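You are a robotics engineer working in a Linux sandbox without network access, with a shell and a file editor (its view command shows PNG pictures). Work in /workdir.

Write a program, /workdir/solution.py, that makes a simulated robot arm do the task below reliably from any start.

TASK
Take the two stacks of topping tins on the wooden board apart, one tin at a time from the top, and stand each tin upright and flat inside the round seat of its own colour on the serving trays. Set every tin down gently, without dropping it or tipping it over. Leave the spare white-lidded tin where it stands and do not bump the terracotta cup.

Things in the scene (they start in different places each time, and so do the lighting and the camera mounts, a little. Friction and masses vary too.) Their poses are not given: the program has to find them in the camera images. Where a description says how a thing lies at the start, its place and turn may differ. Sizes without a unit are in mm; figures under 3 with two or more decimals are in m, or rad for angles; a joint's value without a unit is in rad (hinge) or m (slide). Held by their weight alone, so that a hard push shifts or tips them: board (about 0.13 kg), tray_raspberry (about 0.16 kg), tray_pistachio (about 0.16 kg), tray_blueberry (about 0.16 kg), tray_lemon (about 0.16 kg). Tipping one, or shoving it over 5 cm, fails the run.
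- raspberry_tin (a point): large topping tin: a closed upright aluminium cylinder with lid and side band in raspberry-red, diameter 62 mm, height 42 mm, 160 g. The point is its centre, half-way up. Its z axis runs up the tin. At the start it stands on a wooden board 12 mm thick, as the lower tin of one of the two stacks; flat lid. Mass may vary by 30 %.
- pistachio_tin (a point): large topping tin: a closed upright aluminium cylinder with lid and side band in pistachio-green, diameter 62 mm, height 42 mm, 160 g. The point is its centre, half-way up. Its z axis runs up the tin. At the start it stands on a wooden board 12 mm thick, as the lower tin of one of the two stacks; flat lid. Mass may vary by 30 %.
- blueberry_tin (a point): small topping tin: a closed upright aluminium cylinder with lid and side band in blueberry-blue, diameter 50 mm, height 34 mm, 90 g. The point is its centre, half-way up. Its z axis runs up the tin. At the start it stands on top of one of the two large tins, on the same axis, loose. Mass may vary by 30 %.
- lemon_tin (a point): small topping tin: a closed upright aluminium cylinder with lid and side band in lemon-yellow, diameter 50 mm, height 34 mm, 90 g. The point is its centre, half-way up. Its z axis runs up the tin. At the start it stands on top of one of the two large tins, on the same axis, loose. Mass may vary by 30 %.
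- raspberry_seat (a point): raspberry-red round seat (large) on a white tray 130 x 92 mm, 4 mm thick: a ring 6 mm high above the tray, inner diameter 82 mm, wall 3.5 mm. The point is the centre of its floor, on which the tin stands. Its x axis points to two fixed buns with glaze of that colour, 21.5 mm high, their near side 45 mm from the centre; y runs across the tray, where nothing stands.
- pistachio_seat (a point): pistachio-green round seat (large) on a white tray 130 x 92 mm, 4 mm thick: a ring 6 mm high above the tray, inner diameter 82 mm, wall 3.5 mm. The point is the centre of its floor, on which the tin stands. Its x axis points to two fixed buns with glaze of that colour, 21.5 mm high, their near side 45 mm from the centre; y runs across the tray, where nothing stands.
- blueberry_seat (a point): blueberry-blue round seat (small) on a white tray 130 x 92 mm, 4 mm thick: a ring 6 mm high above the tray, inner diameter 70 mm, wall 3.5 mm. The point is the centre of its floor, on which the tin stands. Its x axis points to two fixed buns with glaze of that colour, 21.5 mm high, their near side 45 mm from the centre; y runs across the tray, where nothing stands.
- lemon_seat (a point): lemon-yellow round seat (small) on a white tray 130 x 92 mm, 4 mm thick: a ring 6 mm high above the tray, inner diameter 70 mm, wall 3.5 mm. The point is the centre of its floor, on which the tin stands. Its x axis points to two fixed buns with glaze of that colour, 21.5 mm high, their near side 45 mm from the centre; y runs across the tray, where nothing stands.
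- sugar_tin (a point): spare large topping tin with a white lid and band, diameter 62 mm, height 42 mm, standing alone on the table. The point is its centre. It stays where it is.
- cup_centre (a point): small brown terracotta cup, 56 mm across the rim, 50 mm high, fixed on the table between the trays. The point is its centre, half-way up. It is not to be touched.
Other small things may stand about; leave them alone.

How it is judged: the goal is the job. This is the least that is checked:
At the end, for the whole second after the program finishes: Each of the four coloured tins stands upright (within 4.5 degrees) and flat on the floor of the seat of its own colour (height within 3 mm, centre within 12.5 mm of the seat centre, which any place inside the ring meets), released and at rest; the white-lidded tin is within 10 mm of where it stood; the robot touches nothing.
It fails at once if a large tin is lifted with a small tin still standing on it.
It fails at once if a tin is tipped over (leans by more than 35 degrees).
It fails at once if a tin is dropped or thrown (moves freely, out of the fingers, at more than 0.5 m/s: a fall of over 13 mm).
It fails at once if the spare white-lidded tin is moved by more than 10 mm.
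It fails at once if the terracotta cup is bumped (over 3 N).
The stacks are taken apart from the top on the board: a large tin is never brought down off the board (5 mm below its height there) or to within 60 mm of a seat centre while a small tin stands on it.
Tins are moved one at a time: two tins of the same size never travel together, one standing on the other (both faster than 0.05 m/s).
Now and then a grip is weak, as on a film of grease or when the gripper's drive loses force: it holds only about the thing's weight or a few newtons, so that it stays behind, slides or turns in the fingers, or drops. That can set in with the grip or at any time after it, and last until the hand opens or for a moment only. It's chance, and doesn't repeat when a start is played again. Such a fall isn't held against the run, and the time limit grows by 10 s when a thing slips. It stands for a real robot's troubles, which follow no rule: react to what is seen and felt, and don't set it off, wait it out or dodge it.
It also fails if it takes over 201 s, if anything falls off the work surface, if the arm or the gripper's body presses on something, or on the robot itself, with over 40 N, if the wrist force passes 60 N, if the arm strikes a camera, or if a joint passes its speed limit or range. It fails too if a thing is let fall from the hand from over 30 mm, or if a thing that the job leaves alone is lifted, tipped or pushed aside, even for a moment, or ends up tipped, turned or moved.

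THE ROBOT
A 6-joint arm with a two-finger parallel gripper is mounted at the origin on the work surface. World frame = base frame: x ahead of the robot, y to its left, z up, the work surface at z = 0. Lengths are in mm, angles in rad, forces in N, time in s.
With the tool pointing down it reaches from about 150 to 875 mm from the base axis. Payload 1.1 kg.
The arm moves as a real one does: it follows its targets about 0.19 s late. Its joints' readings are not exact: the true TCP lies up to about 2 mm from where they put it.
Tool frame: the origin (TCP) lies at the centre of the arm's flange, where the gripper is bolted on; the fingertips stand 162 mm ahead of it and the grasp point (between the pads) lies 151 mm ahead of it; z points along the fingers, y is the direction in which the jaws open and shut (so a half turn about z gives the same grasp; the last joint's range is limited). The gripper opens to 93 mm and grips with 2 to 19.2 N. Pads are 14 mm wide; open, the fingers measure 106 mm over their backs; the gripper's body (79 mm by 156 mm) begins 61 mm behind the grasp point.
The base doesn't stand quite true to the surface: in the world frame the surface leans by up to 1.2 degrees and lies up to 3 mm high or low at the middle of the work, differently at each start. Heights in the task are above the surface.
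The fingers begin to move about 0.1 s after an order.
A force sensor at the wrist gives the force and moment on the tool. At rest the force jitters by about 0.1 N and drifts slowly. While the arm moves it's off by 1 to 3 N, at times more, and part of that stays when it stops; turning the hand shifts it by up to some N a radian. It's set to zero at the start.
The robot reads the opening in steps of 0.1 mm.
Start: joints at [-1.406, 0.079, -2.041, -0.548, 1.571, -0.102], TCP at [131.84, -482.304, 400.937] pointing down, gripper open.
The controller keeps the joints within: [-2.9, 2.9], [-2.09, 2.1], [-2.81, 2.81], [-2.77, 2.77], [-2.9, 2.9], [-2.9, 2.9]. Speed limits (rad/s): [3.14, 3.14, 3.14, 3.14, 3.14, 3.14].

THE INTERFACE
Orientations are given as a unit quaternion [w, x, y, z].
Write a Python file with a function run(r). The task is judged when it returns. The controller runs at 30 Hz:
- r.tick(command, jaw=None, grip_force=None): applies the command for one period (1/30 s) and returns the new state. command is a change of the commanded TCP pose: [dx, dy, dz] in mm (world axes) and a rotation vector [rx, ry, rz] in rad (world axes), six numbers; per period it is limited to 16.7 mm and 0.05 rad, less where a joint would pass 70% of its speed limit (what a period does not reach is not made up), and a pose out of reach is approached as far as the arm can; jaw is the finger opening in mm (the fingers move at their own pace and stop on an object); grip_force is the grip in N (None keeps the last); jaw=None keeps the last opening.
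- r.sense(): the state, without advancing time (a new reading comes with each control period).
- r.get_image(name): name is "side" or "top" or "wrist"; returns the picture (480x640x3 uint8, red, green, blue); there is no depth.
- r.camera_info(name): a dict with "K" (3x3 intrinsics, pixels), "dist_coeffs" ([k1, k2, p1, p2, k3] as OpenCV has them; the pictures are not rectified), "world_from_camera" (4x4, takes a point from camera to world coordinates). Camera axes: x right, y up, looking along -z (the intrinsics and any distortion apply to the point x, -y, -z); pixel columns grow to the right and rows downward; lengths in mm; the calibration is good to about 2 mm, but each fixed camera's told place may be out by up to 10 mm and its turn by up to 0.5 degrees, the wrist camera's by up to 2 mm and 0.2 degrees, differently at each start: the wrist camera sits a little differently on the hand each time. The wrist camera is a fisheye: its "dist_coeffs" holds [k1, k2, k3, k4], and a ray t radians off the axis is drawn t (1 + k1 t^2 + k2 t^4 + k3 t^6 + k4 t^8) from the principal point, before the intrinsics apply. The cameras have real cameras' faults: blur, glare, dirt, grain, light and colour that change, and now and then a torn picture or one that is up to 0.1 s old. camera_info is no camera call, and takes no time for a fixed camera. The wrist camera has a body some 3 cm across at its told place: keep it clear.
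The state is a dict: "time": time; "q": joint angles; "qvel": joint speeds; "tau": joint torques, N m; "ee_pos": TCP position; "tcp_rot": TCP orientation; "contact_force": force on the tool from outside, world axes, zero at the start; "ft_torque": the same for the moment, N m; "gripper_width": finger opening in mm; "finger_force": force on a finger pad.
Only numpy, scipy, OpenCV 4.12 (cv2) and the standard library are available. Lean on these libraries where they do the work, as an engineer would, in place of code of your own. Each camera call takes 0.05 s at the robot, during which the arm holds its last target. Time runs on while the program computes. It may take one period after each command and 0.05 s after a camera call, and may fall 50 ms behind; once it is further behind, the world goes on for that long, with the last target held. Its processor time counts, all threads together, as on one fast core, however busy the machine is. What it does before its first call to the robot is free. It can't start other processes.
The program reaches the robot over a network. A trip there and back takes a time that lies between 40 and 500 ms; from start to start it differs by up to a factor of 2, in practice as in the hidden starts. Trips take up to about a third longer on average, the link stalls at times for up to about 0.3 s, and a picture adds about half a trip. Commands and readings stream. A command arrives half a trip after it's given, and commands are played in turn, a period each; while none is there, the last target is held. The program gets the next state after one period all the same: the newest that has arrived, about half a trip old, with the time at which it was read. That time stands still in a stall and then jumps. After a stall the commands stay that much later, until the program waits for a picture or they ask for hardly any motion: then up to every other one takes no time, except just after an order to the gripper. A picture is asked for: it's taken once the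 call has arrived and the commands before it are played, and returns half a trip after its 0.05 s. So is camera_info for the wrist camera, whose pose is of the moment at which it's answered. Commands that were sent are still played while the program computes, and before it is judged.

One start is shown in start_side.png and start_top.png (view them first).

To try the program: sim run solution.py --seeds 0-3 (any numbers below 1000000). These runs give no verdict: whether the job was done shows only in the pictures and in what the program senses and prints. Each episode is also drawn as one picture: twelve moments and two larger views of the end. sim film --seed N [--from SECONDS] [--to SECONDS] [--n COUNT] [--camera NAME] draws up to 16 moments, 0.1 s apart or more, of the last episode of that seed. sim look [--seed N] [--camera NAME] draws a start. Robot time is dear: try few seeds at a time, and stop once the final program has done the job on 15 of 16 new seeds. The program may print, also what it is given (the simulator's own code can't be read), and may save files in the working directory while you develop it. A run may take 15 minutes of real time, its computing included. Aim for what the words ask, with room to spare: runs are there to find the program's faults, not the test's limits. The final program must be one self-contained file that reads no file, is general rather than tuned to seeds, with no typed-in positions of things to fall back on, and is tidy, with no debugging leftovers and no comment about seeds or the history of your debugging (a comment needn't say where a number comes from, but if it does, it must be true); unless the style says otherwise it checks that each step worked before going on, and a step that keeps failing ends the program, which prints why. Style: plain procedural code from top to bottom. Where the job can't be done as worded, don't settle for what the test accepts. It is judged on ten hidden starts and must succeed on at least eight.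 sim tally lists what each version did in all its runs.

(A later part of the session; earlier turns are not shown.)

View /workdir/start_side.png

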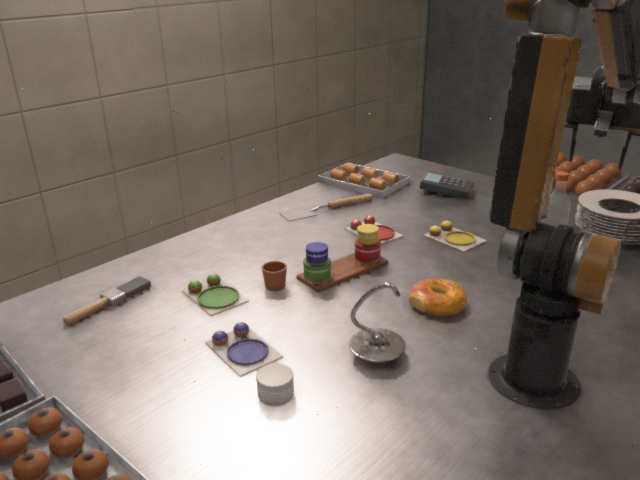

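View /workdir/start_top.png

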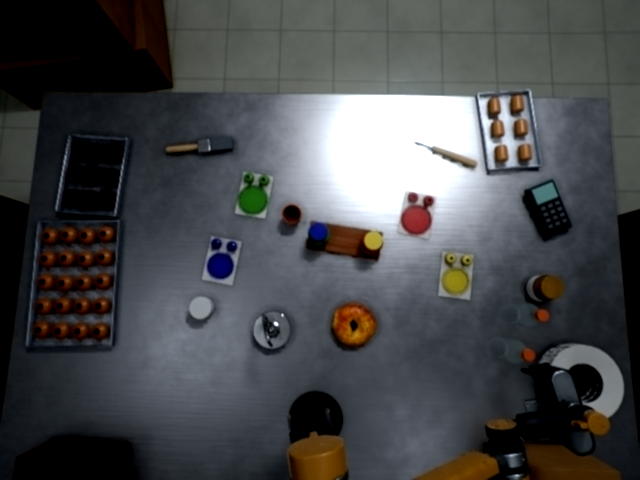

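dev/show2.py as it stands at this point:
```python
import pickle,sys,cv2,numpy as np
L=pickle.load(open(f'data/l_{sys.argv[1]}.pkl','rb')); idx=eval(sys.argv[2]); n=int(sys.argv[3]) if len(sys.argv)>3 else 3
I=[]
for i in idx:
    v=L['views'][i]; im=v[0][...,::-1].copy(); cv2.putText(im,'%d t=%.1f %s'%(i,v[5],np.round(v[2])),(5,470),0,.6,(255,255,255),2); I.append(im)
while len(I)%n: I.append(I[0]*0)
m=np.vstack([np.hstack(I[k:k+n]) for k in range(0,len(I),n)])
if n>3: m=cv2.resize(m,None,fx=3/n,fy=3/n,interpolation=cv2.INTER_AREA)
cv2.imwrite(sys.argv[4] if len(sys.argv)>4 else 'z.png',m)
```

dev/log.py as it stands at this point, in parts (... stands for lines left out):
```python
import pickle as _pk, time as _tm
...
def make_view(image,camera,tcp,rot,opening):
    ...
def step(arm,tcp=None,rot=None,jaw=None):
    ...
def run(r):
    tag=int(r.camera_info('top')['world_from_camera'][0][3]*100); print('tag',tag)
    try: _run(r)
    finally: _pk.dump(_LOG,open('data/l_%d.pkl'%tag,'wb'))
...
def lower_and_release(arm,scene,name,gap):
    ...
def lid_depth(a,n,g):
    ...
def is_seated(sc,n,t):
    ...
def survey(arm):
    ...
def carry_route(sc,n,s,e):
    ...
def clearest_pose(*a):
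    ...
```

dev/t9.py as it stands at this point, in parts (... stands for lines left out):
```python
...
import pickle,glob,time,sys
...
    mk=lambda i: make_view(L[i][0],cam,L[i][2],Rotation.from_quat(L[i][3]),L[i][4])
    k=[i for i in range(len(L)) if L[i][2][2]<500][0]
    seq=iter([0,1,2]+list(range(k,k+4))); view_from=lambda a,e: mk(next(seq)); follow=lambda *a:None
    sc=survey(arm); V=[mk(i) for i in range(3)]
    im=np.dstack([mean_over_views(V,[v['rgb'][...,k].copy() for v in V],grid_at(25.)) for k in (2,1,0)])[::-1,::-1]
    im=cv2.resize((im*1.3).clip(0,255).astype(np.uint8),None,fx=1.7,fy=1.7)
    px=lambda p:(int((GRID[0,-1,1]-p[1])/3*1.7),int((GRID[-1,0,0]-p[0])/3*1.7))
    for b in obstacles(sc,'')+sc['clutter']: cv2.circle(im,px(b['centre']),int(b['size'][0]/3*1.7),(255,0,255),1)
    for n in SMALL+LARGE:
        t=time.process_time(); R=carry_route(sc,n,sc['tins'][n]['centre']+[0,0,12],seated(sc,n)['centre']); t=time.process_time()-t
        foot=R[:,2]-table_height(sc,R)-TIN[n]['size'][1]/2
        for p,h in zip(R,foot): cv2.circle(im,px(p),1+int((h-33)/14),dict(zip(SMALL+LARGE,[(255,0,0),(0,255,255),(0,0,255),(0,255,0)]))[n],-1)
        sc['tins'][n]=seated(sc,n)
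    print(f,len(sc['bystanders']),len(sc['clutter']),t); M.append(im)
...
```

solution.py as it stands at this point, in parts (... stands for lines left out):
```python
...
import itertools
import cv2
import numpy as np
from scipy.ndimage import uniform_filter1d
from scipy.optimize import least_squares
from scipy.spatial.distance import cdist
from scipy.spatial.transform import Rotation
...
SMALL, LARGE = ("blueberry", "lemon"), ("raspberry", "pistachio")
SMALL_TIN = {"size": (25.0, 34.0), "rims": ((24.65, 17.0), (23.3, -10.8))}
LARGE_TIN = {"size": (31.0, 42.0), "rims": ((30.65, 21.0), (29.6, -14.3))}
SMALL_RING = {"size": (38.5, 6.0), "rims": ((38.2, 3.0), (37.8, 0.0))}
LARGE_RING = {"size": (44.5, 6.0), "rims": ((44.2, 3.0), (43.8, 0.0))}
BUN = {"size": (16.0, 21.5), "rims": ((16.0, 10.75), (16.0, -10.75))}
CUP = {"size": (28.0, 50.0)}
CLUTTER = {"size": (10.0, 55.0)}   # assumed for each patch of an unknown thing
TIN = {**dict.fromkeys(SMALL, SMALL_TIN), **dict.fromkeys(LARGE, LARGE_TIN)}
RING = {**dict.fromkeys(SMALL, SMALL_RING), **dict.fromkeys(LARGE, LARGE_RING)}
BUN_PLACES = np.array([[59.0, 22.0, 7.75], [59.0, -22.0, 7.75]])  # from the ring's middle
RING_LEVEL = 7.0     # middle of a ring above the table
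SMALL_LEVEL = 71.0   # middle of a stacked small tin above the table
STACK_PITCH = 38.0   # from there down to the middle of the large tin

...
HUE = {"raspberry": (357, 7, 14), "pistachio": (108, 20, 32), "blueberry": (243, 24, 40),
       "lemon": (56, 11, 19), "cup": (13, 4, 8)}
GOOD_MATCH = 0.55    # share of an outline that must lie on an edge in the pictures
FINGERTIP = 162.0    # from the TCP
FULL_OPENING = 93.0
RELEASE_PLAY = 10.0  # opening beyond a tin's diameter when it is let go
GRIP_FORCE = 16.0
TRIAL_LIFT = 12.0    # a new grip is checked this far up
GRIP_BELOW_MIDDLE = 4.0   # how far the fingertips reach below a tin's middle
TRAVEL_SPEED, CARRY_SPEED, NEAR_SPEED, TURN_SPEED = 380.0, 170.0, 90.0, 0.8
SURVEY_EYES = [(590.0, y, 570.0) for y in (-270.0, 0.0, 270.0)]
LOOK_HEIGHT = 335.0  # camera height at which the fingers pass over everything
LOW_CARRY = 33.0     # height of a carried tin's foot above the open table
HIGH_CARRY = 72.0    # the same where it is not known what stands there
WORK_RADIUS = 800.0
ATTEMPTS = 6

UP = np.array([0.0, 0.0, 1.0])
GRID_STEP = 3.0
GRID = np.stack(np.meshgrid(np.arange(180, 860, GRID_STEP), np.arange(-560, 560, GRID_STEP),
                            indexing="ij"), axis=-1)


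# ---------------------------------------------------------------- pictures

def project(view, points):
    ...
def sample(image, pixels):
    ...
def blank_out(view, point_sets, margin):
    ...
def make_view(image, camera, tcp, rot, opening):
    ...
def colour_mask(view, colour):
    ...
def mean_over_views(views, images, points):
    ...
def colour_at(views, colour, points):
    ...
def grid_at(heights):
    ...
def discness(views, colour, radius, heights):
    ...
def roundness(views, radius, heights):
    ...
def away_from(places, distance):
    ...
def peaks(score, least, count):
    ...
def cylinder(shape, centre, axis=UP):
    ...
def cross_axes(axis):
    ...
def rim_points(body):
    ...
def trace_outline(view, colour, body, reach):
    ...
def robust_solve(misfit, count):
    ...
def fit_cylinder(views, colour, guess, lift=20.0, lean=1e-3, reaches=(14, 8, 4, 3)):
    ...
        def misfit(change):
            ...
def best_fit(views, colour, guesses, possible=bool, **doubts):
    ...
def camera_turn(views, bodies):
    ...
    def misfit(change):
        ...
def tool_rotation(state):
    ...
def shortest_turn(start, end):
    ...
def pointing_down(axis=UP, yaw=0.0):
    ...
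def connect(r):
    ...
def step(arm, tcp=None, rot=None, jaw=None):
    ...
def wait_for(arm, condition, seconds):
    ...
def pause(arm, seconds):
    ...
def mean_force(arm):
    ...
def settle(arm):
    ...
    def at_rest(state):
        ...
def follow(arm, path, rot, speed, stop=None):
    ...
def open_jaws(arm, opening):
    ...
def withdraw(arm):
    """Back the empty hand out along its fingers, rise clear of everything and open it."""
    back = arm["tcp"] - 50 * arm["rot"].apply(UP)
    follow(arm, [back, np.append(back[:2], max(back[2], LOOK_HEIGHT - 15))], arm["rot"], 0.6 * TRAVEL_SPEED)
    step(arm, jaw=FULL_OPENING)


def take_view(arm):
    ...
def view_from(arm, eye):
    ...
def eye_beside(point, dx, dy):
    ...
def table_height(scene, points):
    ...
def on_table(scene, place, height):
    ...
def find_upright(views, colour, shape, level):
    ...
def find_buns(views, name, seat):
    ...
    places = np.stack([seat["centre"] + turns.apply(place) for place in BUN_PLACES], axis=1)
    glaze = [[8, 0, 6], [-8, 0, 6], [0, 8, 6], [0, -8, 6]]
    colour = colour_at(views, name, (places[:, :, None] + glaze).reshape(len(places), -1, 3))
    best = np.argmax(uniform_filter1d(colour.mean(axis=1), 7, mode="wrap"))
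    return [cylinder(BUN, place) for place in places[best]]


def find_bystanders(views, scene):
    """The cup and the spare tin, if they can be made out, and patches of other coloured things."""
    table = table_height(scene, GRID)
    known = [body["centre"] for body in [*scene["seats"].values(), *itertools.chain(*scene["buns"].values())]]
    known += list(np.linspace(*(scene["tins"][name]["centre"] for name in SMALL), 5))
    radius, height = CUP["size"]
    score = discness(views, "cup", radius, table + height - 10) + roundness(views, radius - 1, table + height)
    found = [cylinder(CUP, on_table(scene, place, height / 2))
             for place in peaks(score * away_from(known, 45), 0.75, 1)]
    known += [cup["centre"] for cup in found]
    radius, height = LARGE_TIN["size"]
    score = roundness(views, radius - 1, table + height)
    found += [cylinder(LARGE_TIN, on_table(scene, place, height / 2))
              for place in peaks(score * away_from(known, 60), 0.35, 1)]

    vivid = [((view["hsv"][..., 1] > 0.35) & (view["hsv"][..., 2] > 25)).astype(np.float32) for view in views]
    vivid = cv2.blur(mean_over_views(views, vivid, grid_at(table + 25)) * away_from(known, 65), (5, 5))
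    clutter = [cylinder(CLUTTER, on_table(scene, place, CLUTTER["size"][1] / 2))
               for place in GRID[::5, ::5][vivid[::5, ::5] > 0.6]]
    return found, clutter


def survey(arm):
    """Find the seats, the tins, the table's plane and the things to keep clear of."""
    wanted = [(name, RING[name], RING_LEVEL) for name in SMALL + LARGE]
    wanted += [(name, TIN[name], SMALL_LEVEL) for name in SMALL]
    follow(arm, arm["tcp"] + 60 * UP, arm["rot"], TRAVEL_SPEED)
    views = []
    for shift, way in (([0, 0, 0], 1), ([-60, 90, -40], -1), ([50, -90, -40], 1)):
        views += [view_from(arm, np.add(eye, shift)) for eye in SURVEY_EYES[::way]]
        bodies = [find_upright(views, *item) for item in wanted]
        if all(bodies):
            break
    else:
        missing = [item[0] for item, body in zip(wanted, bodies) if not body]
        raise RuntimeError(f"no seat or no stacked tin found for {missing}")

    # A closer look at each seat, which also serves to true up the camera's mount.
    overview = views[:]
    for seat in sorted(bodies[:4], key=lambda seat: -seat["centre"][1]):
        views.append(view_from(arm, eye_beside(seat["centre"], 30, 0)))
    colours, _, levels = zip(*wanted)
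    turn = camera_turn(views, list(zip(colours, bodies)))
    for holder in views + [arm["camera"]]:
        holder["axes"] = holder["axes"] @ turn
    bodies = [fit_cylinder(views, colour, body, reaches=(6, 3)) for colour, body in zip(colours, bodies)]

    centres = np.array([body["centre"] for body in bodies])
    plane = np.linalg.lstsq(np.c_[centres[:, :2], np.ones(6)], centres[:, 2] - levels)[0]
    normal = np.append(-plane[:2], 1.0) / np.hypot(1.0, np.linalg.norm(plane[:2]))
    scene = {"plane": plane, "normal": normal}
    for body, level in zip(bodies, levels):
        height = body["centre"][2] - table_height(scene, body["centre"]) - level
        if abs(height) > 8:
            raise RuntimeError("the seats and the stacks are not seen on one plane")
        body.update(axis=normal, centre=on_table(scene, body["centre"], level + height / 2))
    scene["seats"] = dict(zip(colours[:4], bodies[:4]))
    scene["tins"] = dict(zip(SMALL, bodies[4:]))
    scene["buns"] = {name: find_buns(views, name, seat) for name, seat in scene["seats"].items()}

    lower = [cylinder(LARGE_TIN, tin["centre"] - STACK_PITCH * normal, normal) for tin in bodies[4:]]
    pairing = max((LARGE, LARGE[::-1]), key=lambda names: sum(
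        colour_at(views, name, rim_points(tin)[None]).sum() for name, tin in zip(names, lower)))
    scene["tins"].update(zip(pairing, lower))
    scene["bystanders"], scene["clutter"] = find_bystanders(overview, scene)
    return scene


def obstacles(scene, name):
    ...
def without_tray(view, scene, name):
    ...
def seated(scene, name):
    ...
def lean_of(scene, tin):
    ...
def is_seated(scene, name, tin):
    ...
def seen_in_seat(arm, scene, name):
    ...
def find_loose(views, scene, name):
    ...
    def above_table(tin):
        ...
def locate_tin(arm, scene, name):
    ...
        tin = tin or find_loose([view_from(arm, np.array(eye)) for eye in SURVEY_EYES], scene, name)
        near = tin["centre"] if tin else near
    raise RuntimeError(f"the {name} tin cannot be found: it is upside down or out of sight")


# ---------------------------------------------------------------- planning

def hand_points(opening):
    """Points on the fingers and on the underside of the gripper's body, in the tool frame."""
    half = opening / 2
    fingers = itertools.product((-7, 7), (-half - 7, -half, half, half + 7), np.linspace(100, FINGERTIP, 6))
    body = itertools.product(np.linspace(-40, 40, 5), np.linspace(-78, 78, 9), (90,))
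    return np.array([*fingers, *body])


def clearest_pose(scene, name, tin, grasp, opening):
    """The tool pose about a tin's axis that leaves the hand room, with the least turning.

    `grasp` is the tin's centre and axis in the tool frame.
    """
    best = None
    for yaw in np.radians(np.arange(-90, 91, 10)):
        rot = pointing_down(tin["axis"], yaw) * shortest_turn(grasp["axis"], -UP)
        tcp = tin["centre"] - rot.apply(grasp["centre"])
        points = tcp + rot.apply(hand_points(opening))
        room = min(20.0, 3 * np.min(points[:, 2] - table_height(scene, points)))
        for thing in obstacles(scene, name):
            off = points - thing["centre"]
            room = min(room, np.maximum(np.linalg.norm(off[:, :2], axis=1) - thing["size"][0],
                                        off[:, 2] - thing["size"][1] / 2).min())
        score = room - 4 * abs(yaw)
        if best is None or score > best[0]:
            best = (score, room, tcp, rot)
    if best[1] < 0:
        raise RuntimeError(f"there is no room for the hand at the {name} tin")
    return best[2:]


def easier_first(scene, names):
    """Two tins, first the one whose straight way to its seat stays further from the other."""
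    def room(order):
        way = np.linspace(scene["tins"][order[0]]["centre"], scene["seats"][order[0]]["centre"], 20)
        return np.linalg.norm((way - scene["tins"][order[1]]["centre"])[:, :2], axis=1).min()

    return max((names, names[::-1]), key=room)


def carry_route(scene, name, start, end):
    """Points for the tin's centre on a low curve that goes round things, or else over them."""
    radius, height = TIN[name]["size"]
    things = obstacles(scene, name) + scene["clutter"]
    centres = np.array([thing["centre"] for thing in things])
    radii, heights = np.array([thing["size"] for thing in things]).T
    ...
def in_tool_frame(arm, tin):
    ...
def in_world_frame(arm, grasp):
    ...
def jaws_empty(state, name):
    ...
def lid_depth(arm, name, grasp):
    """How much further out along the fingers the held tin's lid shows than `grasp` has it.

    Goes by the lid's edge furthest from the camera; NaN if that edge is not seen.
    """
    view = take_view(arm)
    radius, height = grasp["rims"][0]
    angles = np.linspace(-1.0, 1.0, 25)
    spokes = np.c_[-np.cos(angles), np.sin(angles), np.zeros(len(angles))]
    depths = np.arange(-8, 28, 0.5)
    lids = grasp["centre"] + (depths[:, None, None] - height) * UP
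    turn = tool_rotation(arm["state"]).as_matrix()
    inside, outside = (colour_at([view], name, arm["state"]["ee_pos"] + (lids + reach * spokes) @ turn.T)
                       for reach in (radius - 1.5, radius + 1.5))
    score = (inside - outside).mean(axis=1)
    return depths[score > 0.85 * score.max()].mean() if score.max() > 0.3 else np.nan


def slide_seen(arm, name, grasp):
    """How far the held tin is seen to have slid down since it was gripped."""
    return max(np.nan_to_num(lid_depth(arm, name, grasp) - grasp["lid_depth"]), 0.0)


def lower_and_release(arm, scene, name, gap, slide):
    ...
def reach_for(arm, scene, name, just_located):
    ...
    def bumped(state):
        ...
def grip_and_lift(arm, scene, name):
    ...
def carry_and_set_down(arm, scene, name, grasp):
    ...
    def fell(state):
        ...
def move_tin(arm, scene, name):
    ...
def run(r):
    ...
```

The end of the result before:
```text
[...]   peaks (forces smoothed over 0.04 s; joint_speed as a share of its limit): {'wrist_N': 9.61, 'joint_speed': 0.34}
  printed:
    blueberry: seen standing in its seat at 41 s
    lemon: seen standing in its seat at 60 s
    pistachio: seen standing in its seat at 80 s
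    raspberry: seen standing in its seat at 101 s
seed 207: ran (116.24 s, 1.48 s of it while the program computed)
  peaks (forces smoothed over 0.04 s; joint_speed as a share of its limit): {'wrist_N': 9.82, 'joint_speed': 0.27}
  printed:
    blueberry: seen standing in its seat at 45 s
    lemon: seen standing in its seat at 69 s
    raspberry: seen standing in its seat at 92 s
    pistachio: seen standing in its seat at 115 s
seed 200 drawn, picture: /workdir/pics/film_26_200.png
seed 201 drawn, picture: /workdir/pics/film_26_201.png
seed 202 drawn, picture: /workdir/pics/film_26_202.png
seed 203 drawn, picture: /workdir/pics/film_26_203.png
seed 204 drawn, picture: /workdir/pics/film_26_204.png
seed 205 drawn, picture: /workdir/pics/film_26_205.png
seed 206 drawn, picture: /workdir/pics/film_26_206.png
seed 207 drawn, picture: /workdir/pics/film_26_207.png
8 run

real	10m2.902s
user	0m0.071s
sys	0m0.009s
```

```bash
cd /workdir; cat > dev/ends.py <<'E'
import cv2,sys,glob,numpy as np
I=[]
for s in sys.argv[1:]:
    f=sorted(glob.glob(f'pics/film_*_{s}.png'),key=lambda f:int(f.split('_')[1]))[-1]; im=cv2.imread(f)[675:]
    a=np.hstack([cv2.resize(im[:,:600],(400,300),interpolation=cv2.INTER_AREA),cv2.resize(im[110:335,690:1110],(560,300),interpolation=cv2.INTER_CUBIC)]); cv2.putText(a,s,(5,290),0,.8,(255,255,255),2); I.append(a)
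cv2.imwrite('z.png',np.vstack([np.hstack(I[k:k+2]) for k in range(0,len(I),2)]))
E
python3 dev/ends.py 200 201 202 203 204 205 206 207; sim film --seed 200 --from 20 --to 38 --n 12 --camera wrist
```

View /workdir/z.png

```text
picture: /workdir/pics/part_1_200.png
```

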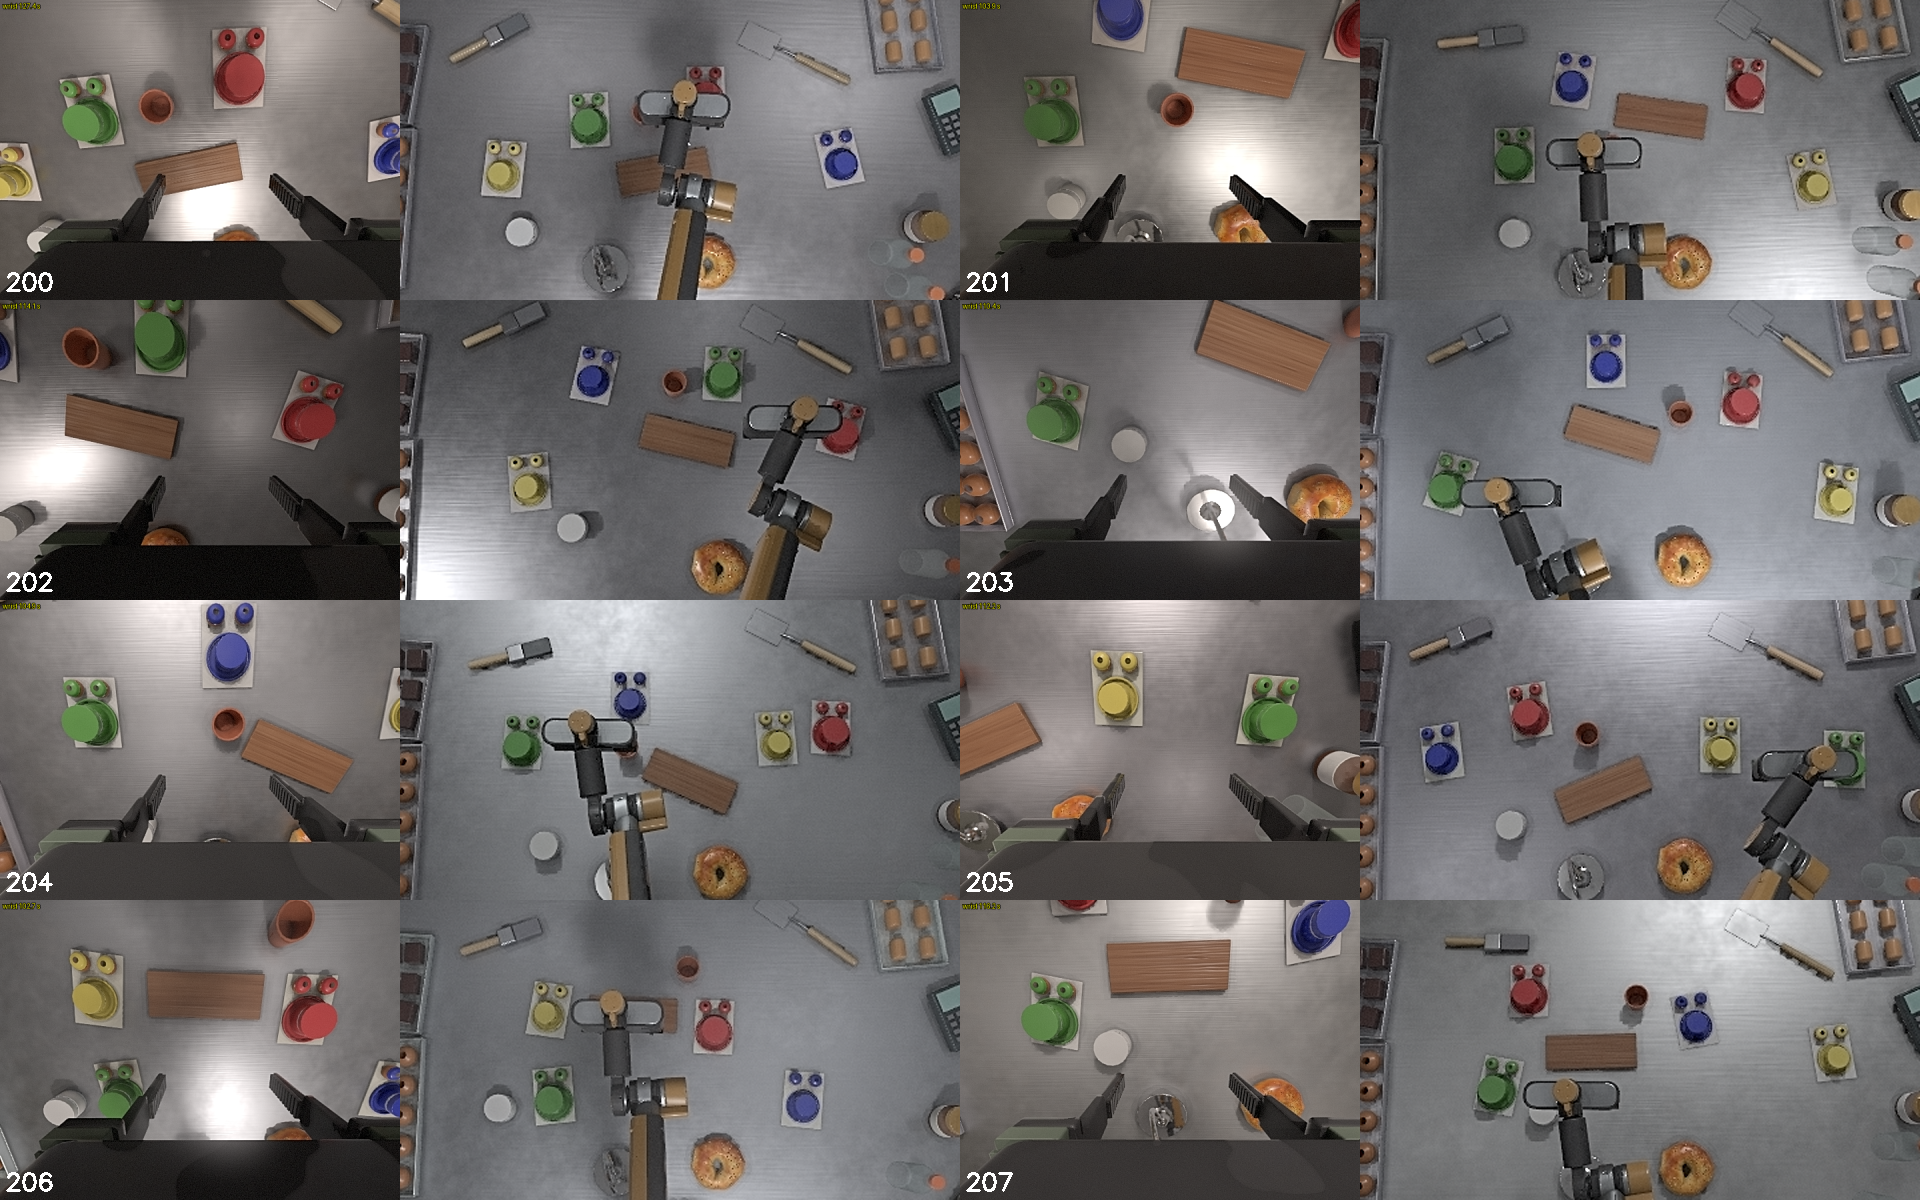

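```bash
cd /workdir; cat > dev/t10.py <<'E'
exec(open('solution.py').read())
import pickle,glob
np.set_printoptions(precision=0,suppress=True,linewidth=170)
GRID = np.stack(np.meshgrid(np.arange(250, 520, 3.), np.arange(-700, -450, 3.),indexing="ij"), axis=-1)
HUE['jar']=(36,7,12)
for f in sorted(glob.glob('data/l_*')):
    L=pickle.load(open(f,'rb'))['views']
    V=[make_view(v[0],v[1],v[2],Rotation.from_quat(v[3]),v[4]) for v in L if v[2][1]<-230 and v[2][2]>280]
    best=max((float(s.max()),z,R,tuple(GRID[np.unravel_index(s.argmax(),s.shape)].tolist())) for z in range(70,140,8) for R in (27,31,35) for s in [roundness(V,R,float(z))])
    print(f,len(V),best)
E
OMP_NUM_THREADS=1 python3 dev/t10.py; cat solution.py dev/log.py | sed 's/^    try: _run(r)/    global move_tin\n    def move_tin(arm,sc,n): print(n,sc["tins"][n]["centre"]); reach_for(arm,sc,n,False); raise RuntimeError("probe")\n    try: _run(r)/' > dev/x.py; sim run dev/x.py --seeds 200
```

```bash
cd /workdir; sim film --seed 203 --from 36 --to 42 --n 4 --camera top; sim film --seed 203 --from 36 --to 42 --n 4 --camera wrist
```

```text
data/l_31093.pkl 5 (0.28487735986709595, 94, 27, (370.0, -625.0))
data/l_31209.pkl 4 (0.27150818705558777, 70, 31, (388.0, -634.0))
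data/l_31425.pkl 9 (0.13993413746356964, 78, 31, (391.0, -634.0))
data/l_31555.pkl 3 (0.4265453815460205, 78, 31, (367.0, -604.0))
data/l_31599.pkl 6 (0.1263769418001175, 70, 27, (469.0, -556.0))
data/l_31713.pkl 5 (0.16856268048286438, 118, 27, (406.0, -559.0))
data/l_32627.pkl 5 (0.6752971410751343, 110, 27, (370.0, -610.0))
data/l_33365.pkl 5 (0.26119711995124817, 78, 31, (361.0, -568.0))
data/l_33542.pkl 4 (0.1965341717004776, 70, 31, (376.0, -541.0))
data/l_34549.pkl 3 (0.1287461519241333, 70, 27, (370.0, -553.0))
data/l_34726.pkl 6 (0.2804834544658661, 78, 31, (340.0, -574.0))
seed 200: ran (24.45 s, 1.27 s of it while the program computed)
  peaks (forces smoothed over 0.04 s; joint_speed as a share of its limit): {'wrist_N': 1.42, 'joint_speed': 0.25}
  printed:
    tag 28516
    survey 19.0 [ 9.98 -2.29 -9.28] [0.98, 0.99, 0.99, 0.99, 0.93, 0.81, 0.0, 0.0] [array([594.,  52.]), array([315., 316.])]
    lemon [475.47 -68.76  71.02]
    lemon: not seen where it was expected
    stopped: probe
seed 200 drawn, picture: /workdir/pics/film_27_200.png
1 run
```

```text
picture: /workdir/pics/part_2_203.png
picture: /workdir/pics/part_3_203.png
```

```bash
cd /workdir; python3 dev/show2.py 28516 "[1,7,8]"; python3 -c "
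import cv2,numpy as np
a=cv2.imread('pics/part_2_203.png');b=cv2.imread('pics/part_3_203.png');print(a.shape,b.shape)
cv2.imwrite('z2.png',np.vstack([a,b]))"
```

View /workdir/z.png

View /workdir/z2.png

```text
(900, 1200, 3) (900, 1200, 3)
```

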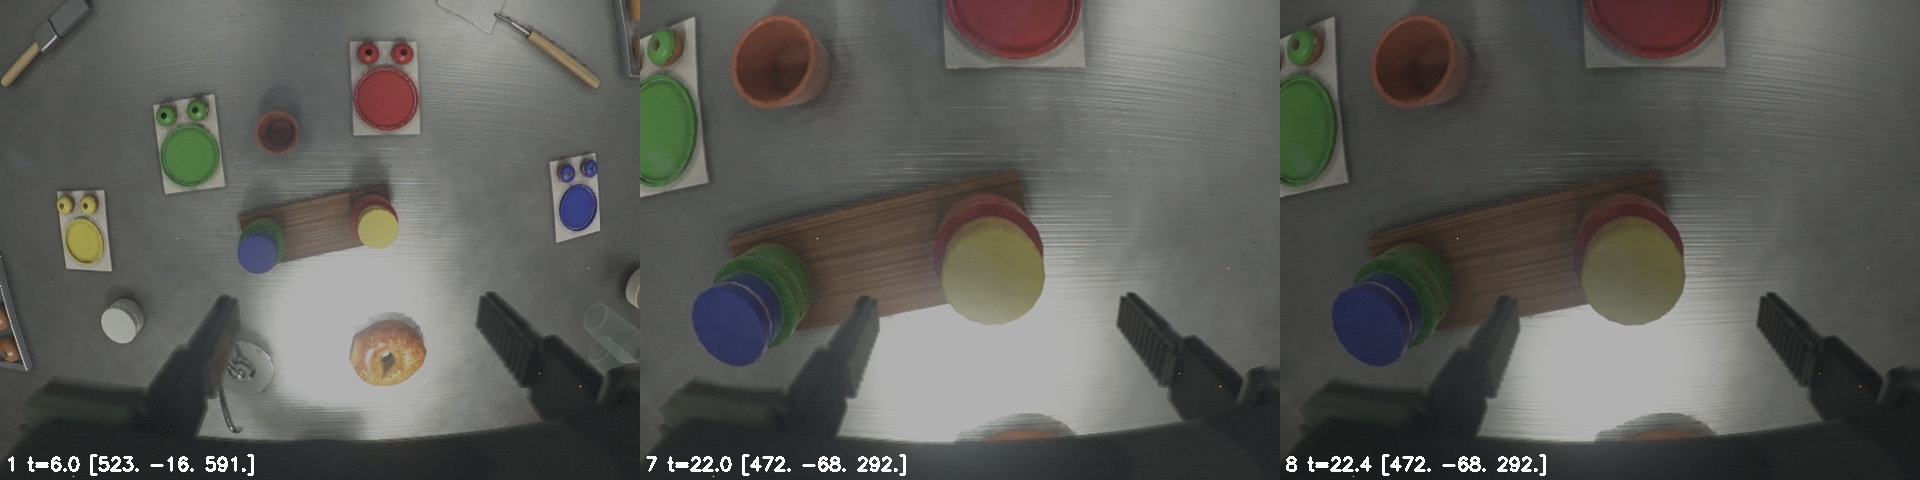

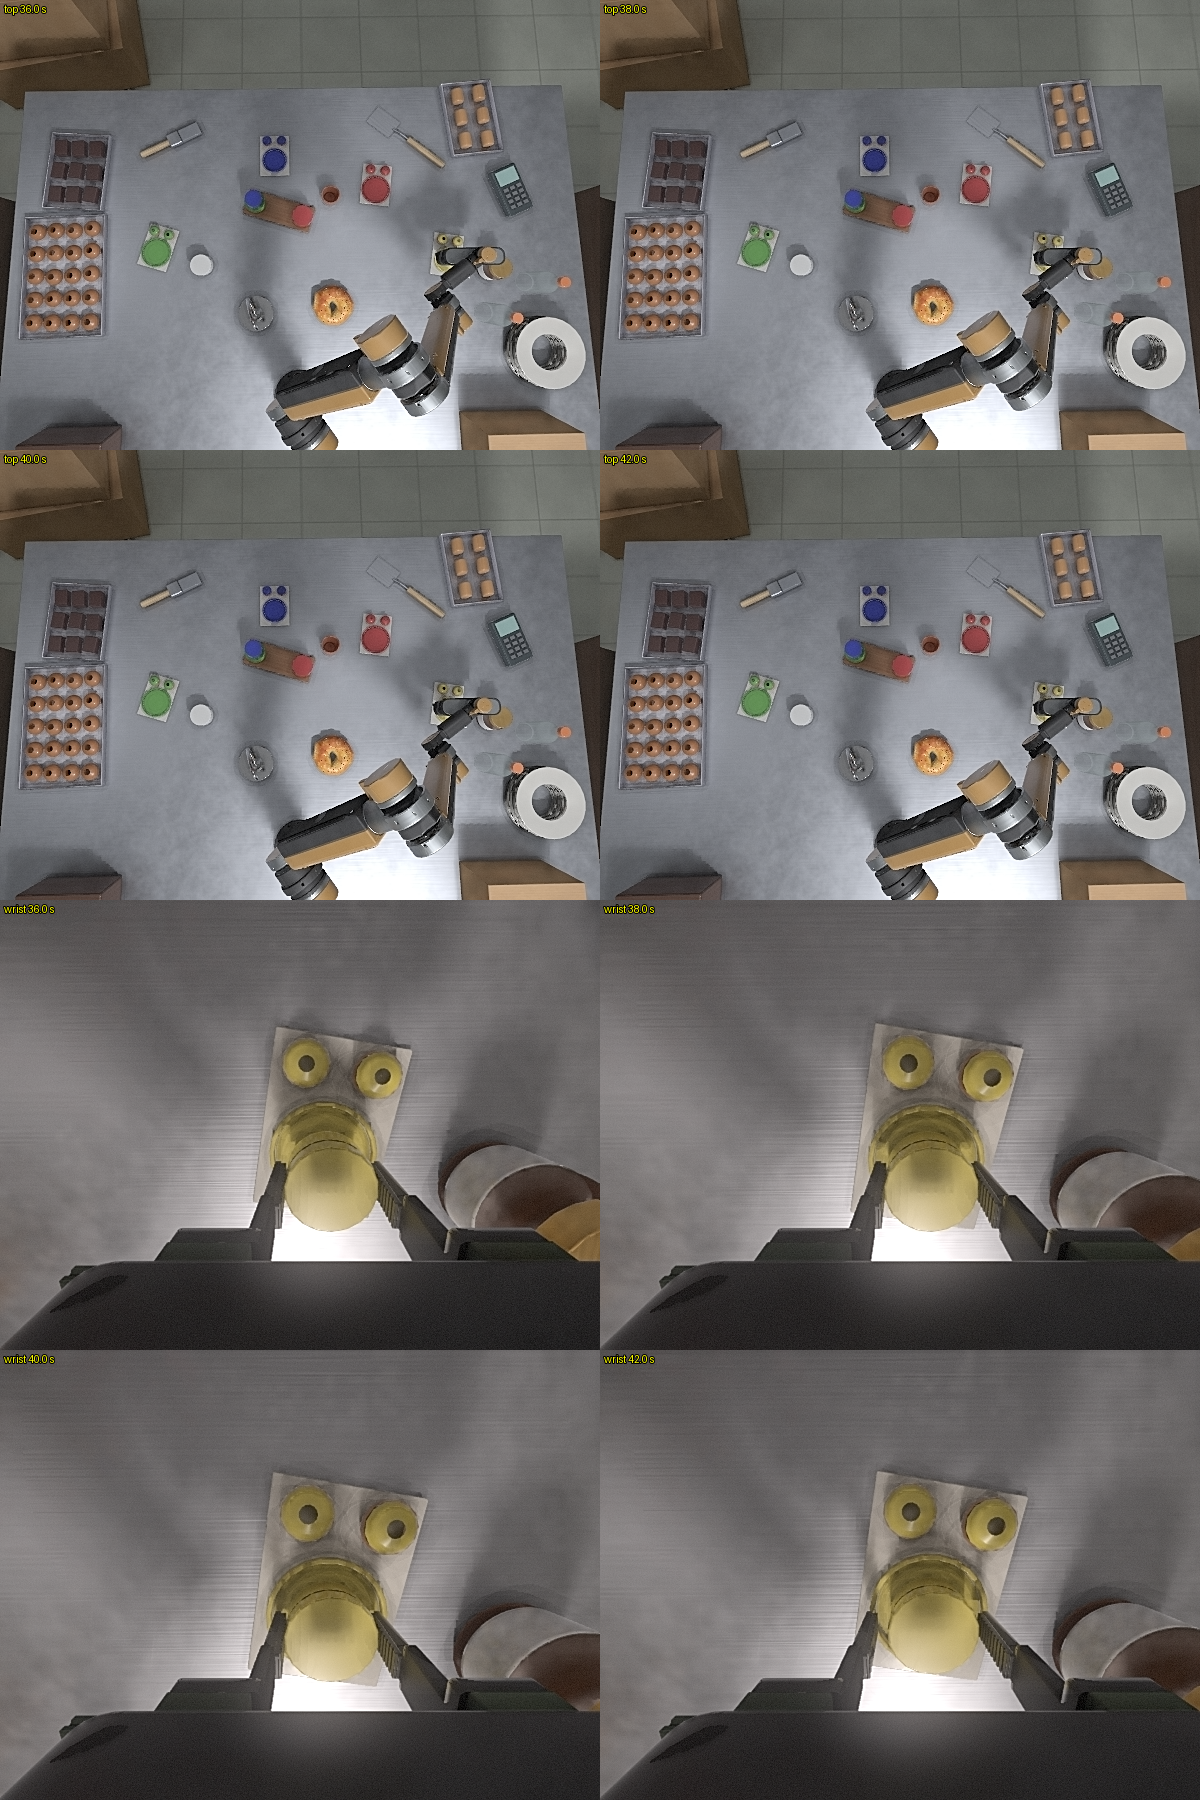

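```bash
cd /workdir; cp solution.py dev/v1.py; python3 - <<'E'
s=open('solution.py').read()
def rep(a,b):
    global s
    assert s.count(a)==1,a
    s=s.replace(a,b)
def between(a,b,new):
    global s
    i=s.index(a); j=s.index(b); s=s[:i]+new+s[j:]
rep('''CLUTTER = {"size": (10.0, 55.0)}   # assumed for each patch of an unknown thing
''','''CLUTTER_LEVELS = (30.0, 100.0)     # heights at which unknown things are looked for
''')
rep("np.arange(-560, 560, GRID_STEP)","np.arange(-660, 660, GRID_STEP)")
between("def find_bystanders","def survey",'''def known_places(scene):
    """Points on the trays and along the board."""
    bodies = [*scene["seats"].values(), *itertools.chain(*scene["buns"].values())]
    board = np.linspace(*(scene["tins"][name]["centre"] for name in SMALL), 5)
    return [*board, *(body["centre"] for body in bodies + scene["bystanders"])]


def find_bystander(views, scene, shape, colour, least):
    """A list with the cup or the spare tin, found by its rim and colour; empty if unsure."""
    radius, height = shape["size"]
    top = table_height(scene, GRID) + height
    score = roundness(views, radius - 1, top)
    if colour:
        score = score + discness(views, colour, radius, top - 10)
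    return [cylinder(shape, on_table(scene, place, height / 2))
            for place in peaks(score * away_from(known_places(scene), 55), least, 1)]


def find_clutter(views, scene):
    """Thin columns that stand for whatever other coloured things are about."""
    vivid = [((view["hsv"][..., 1] > 0.35) & (view["hsv"][..., 2] > 25)
              & (sum(colour_mask(view, name) for name in TIN) < 0.5)).astype(np.float32)
             for view in views]
    unknown = away_from(known_places(scene), 65)
    columns = []
    for level in CLUTTER_LEVELS:
        share = mean_over_views(views, vivid, grid_at(table_height(scene, GRID) + level))
        taken = cv2.blur(share * unknown, (5, 5))[::5, ::5] > 0.65
        columns += [cylinder({"size": (12.0, level + 25)}, on_table(scene, place, (level + 25) / 2))
                    for place in GRID[::5, ::5][taken]]
    return columns


''')
rep('''    scene["bystanders"], scene["clutter"] = find_bystanders(overview, scene)
''','''    scene["bystanders"] += find_bystander(overview, scene, CUP, "cup", 0.75)
    scene["bystanders"] += find_bystander(overview, scene, LARGE_TIN, None, 0.35)
    scene["clutter"] = find_clutter(views, scene)
''')
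rep('''"normal": normal}''','''"normal": normal, "bystanders": []}''')
between("def hand_points","def easier_first",'''def hand_points(opening):
    """Points on the fingers and on the underside of the gripper's body, in the tool frame."""
    half = opening / 2
    fingers = itertools.product((-7, 7), (-half - 7, -half, half, half + 7),
                                np.linspace(100, FINGERTIP, 6))
    body = itertools.product(np.linspace(-40, 40, 5), np.linspace(-78, 78, 9), (90,))
    return np.array([*fingers, *body])


def room_around(points, things):
    """The least distance from the points to upright things; 20 mm counts as plenty."""
    room = 20.0
    for thing in things:
        off = points - thing["centre"]
        room = min(room, np.maximum(np.linalg.norm(off[:, :2], axis=1) - thing["size"][0],
                                    off[:, 2] - thing["size"][1] / 2).min())
    return room


def clearest_pose(scene, name, tin, grasp, opening):
    """The tool pose about a tin's axis that leaves the hand room, with the least turning.

    `grasp` is the tin's centre and axis in the tool frame.
    """
    clutter = [thing for thing in scene["clutter"]
               if np.linalg.norm((thing["centre"] - tin["centre"])[:2]) < 150]
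    poses = []
    for yaw in np.radians(np.arange(-90, 91, 10)):
        rot = pointing_down(tin["axis"], yaw) * shortest_turn(grasp["axis"], -UP)
        tcp = tin["centre"] - rot.apply(grasp["centre"])
        points = tcp + rot.apply(hand_points(opening))
        room = min(room_around(points, obstacles(scene, name)),
                   3 * np.min(points[:, 2] - table_height(scene, points)))
        if room > 0:
            poses.append((room + room_around(points, clutter) / 2 - 4 * abs(yaw), tcp, rot))
    if not poses:
        raise RuntimeError(f"there is no room for the hand at the {name} tin")
    return max(poses, key=lambda pose: pose[0])[1:]


''')
between('''    turn = tool_rotation(arm["state"]).as_matrix()''','def slide_seen','''    turn = tool_rotation(arm["state"]).as_matrix()
    inner, outer = (project(view, arm["state"]["ee_pos"] + (lids + reach * spokes) @ turn.T)
                    for reach in (radius - 1.2, radius + 1.2))
    # Glare can wash the colour out, so a step in brightness counts as well.
    mask, shade = colour_mask(view, name), np.log(view["rgb"] + 10)
    contrast = np.linalg.norm(sample(shade, inner) - sample(shade, outer), axis=2)
    edge = sample(mask, inner) - sample(mask, outer) + 0.7 * np.clip(contrast / 0.25, 0, 1)
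    score = (edge * sample(view["usable"], outer)).mean(axis=1)
    peak = (score > 0.85 * score.max()) & (np.abs(depths - depths[score.argmax()]) < 4)
    return depths[peak].mean() if score.max() > 0.45 else np.nan


''')
rep('''    follow(arm, [back, np.append(back[:2], max(back[2], LOOK_HEIGHT - 15))], arm["rot"], 0.6 * TRAVEL_SPEED)
''','''    clear = np.append(back[:2], max(back[2], LOOK_HEIGHT - 15))
    follow(arm, [back, clear], arm["rot"], 0.6 * TRAVEL_SPEED)
''')
open('solution.py','w').write(s)
s=open('dev/t9.py').read()
s=s.replace("    print(f,len","    print(f,[round(np.degrees(np.arctan2(*clearest_pose(sc,n,b,cylinder(TIN[n],[0,0,158],-UP),70)[1].apply([1,0,0])[1::-1]))) for n,b in [(n,seated(sc,n)) for n in TIN]],len").replace("int(b['size'][0]/3*1.7),(255,0,255)","int(b['size'][0]/3*1.7),(255,0,255) if b['size'][1]<100 else (255,255,0)").replace("1.7","1.45")
open('dev/t9.py','w').write(s)
E
cat solution.py dev/log.py | sed 's/^    try: _run(r)/    global move_tin\n    def move_tin(arm,sc,n): raise RuntimeError("probe")\n    try: _run(r)/' > dev/x.py; sim run dev/x.py --seeds 203 | grep -v peaks
OMP_NUM_THREADS=1 python3 dev/t9.py
cat > dev/t11.py <<'E'
exec(open('solution.py').read().replace("    return depths[peak]","    print('(%.2f)'%score.max(),end='')\n    return depths[peak]"))
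import pickle,glob
for f in sorted(glob.glob('data/l_*')):
    L=pickle.load(open(f,'rb'))['views']; print(f[7:12],end=' ')
    for v in L:
        if 47<v[4]<63:
            view=make_view(v[0],v[1],v[2],Rotation.from_quat(v[3]),v[4]); take_view=lambda a:view
            n=max(SMALL if v[4]<55 else LARGE,key=lambda n:colour_mask(view,n)[300:370,330:400].sum())
            print(n[0],'%.1f'%lid_depth({'state':{'ee_pos':v[2],'tcp_rot':np.roll(v[3],1)}},n,cylinder(TIN[n],[0,-1,158],-UP)),end=' ')
    print()
L=pickle.load(open('data/l_28516.pkl','rb'))['views']; v=L[7]; view=make_view(v[0],v[1],v[2],Rotation.from_quat(v[3]),v[4])
print(view['hsv'][215:330:8,355].round(2)); b=fit_cylinder([view],'lemon',cylinder(SMALL_TIN,[475.5,-68.8,71]),lift=.3,reaches=(8,4,3)); print(b['centre'],b['match'])
E
OMP_NUM_THREADS=1 python3 dev/t11.py
```

View /workdir/z.png

```text
seed 203: ran (22.32 s, 1.38 s of it while the program computed)
  printed:
    tag 32331
    survey 20.1 [ 1.61 -7.62 -2.77] [1.0, 0.94, 0.99, 0.91, 0.97, 0.91, 0.0, 0.0] [array([ 588., -102.]), array([384., 285.])]
    stopped: probe
seed 203 drawn, picture: /workdir/pics/film_28_203.png
1 run
data/l_31093.pkl [0, 0, 0, 0] 2 210 0.043504775000000606
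data/l_31209.pkl [0, 0, 0, 0] 2 203 0.03838066300000165
data/l_31425.pkl [0, 0, 0, 0] 2 188 0.033096312999997934
data/l_31555.pkl [0, 0, 0, 0] 2 232 0.03569412299999897
data/l_31599.pkl [0, 0, 0, 0] 2 231 0.03501614600000025
data/l_31713.pkl [0, 0, 0, 0] 2 225 0.03929710999999969
data/l_32331.pkl [0, 0, 0, 0] 2 209 0.052718781999999464
data/l_32627.pkl [0, 0, 0, 0] 2 221 0.05942257800000306
data/l_33365.pkl [0, 0, 0, 0] 2 245 0.06063441500000266
data/l_33542.pkl [0, 0, 0, 20] 2 178 0.05317021100000119
data/l_34549.pkl [0, 0, 0, 0] 2 189 0.03638889099998721
data/l_34726.pkl [0, 0, 0, 0] 2 188 0.05348291999999333
28516 
31093 (1.70)b -0.8 (1.70)b -0.8 (1.69)b -0.5 (1.70)l -1.0 (1.70)l 2.2 (1.70)l -1.0 (1.70)l 10.5 (1.70)l -1.0 (1.70)l -1.0 (1.70)l -0.8 (1.68)r -0.8 (1.69)r -0.8 (1.69)r -1.0 (1.69)p -0.5 (1.69)p -0.5 (1.66)p -0.5 
31209 (1.19)l 0.0 (1.08)l 0.0 (1.60)l -0.5 (1.32)b -0.5 (1.41)b 2.0 (1.34)b -1.0 (1.36)b -1.2 (1.34)b -1.0 (1.09)r -0.2 (1.06)r -0.2 (1.47)r -0.8 (1.19)p 0.0 (1.32)p -0.2 (1.15)p -0.5 
31425 (1.39)b 6.0 (1.57)b 5.5 (1.54)b 6.0 (1.62)l 2.8 (1.58)l 3.2 (1.51)l 3.2 (1.59)r 3.8 (1.42)r 3.5 (1.35)r 4.0 (1.32)p 6.2 (1.60)p 6.2 (1.57)p 6.2 
31555 (1.70)l -1.0 (1.70)l -1.0 
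31599 (1.41)b 4.0 (1.20)b 4.0 (1.08)b 4.2 (1.40)l 7.0 (1.53)l 5.2 (1.47)l 7.0 (1.29)r 7.8 (1.48)r 6.8 (1.40)r 6.8 (1.34)p 5.2 (1.22)p 5.8 (1.39)p 5.5 
31713 (1.64)b -0.8 (1.64)b -0.8 (1.62)b -0.8 (1.61)b -0.8 (1.62)b -1.2 (1.67)l -0.8 (1.67)l -0.8 (1.66)l -0.8 (1.67)l -0.8 (1.68)l -0.8 (1.59)r -0.8 (1.59)r -0.8 (0.17)b nan (1.62)r -1.0 (1.60)r -0.8 (1.63)r -1.0 (1.63)p -0.2 (1.62)p -0.2 (1.63)p -0.2 
32331 
32627 (1.70)l -1.0 (1.70)l -1.0 (1.70)l -1.0 (1.70)l -1.0 (1.70)l -0.8 (1.70)b -0.8 (1.70)b -0.8 
33365 (1.35)l 0.5 (1.27)l 0.5 
33542 (1.03)b -0.2 (1.03)b -0.2 (1.06)b 0.0 (1.05)b 0.0 (1.09)b 0.0 (1.09)l -1.0 (1.08)l -1.0 
34549 (1.66)l -0.8 (1.65)l -0.8 (1.63)l -0.5 (1.69)b -0.8 (1.68)b -0.8 (1.70)b -1.0 (1.69)r -0.8 (1.68)r -0.8 (1.69)r -1.0 (1.67)p -0.2 (1.68)p -0.2 (1.64)p -0.2 
34726 (1.69)b -0.5 (1.69)b -0.5 (1.65)b -0.5 (1.69)l 0.0 (1.69)l 0.0 (1.61)l -0.8 (1.70)r 0.0 (1.70)r 0.0 (1.70)r 0.0 (1.44)p 0.0 (1.45)p 0.0 (1.33)p 0.0 
[[7.6500e+00 4.0000e-01 8.1130e+01]
 [3.9850e+01 4.0000e-01 1.0558e+02]
 [5.1060e+01 4.0000e-01 1.1507e+02]
 [5.1680e+01 3.8000e-01 1.1437e+02]
 [5.2620e+01 3.7000e-01 1.1541e+02]
 [5.2070e+01 3.4000e-01 1.1419e+02]
 [5.2170e+01 3.1000e-01 1.1475e+02]
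 [5.0690e+01 2.9000e-01 1.1818e+02]
 [5.3210e+01 2.5000e-01 1.2020e+02]
 [5.2630e+01 2.2000e-01 1.2242e+02]
 [5.4830e+01 2.0000e-01 1.2883e+02]
 [5.3970e+01 1.7000e-01 1.3659e+02]
 [5.5940e+01 1.5000e-01 1.4349e+02]
 [5.8110e+01 1.2000e-01 1.5007e+02]
 [2.5814e+02 4.0000e-02 1.8075e+02]]
[474.26840773 -68.42565586  70.93144673] 0.390625
```

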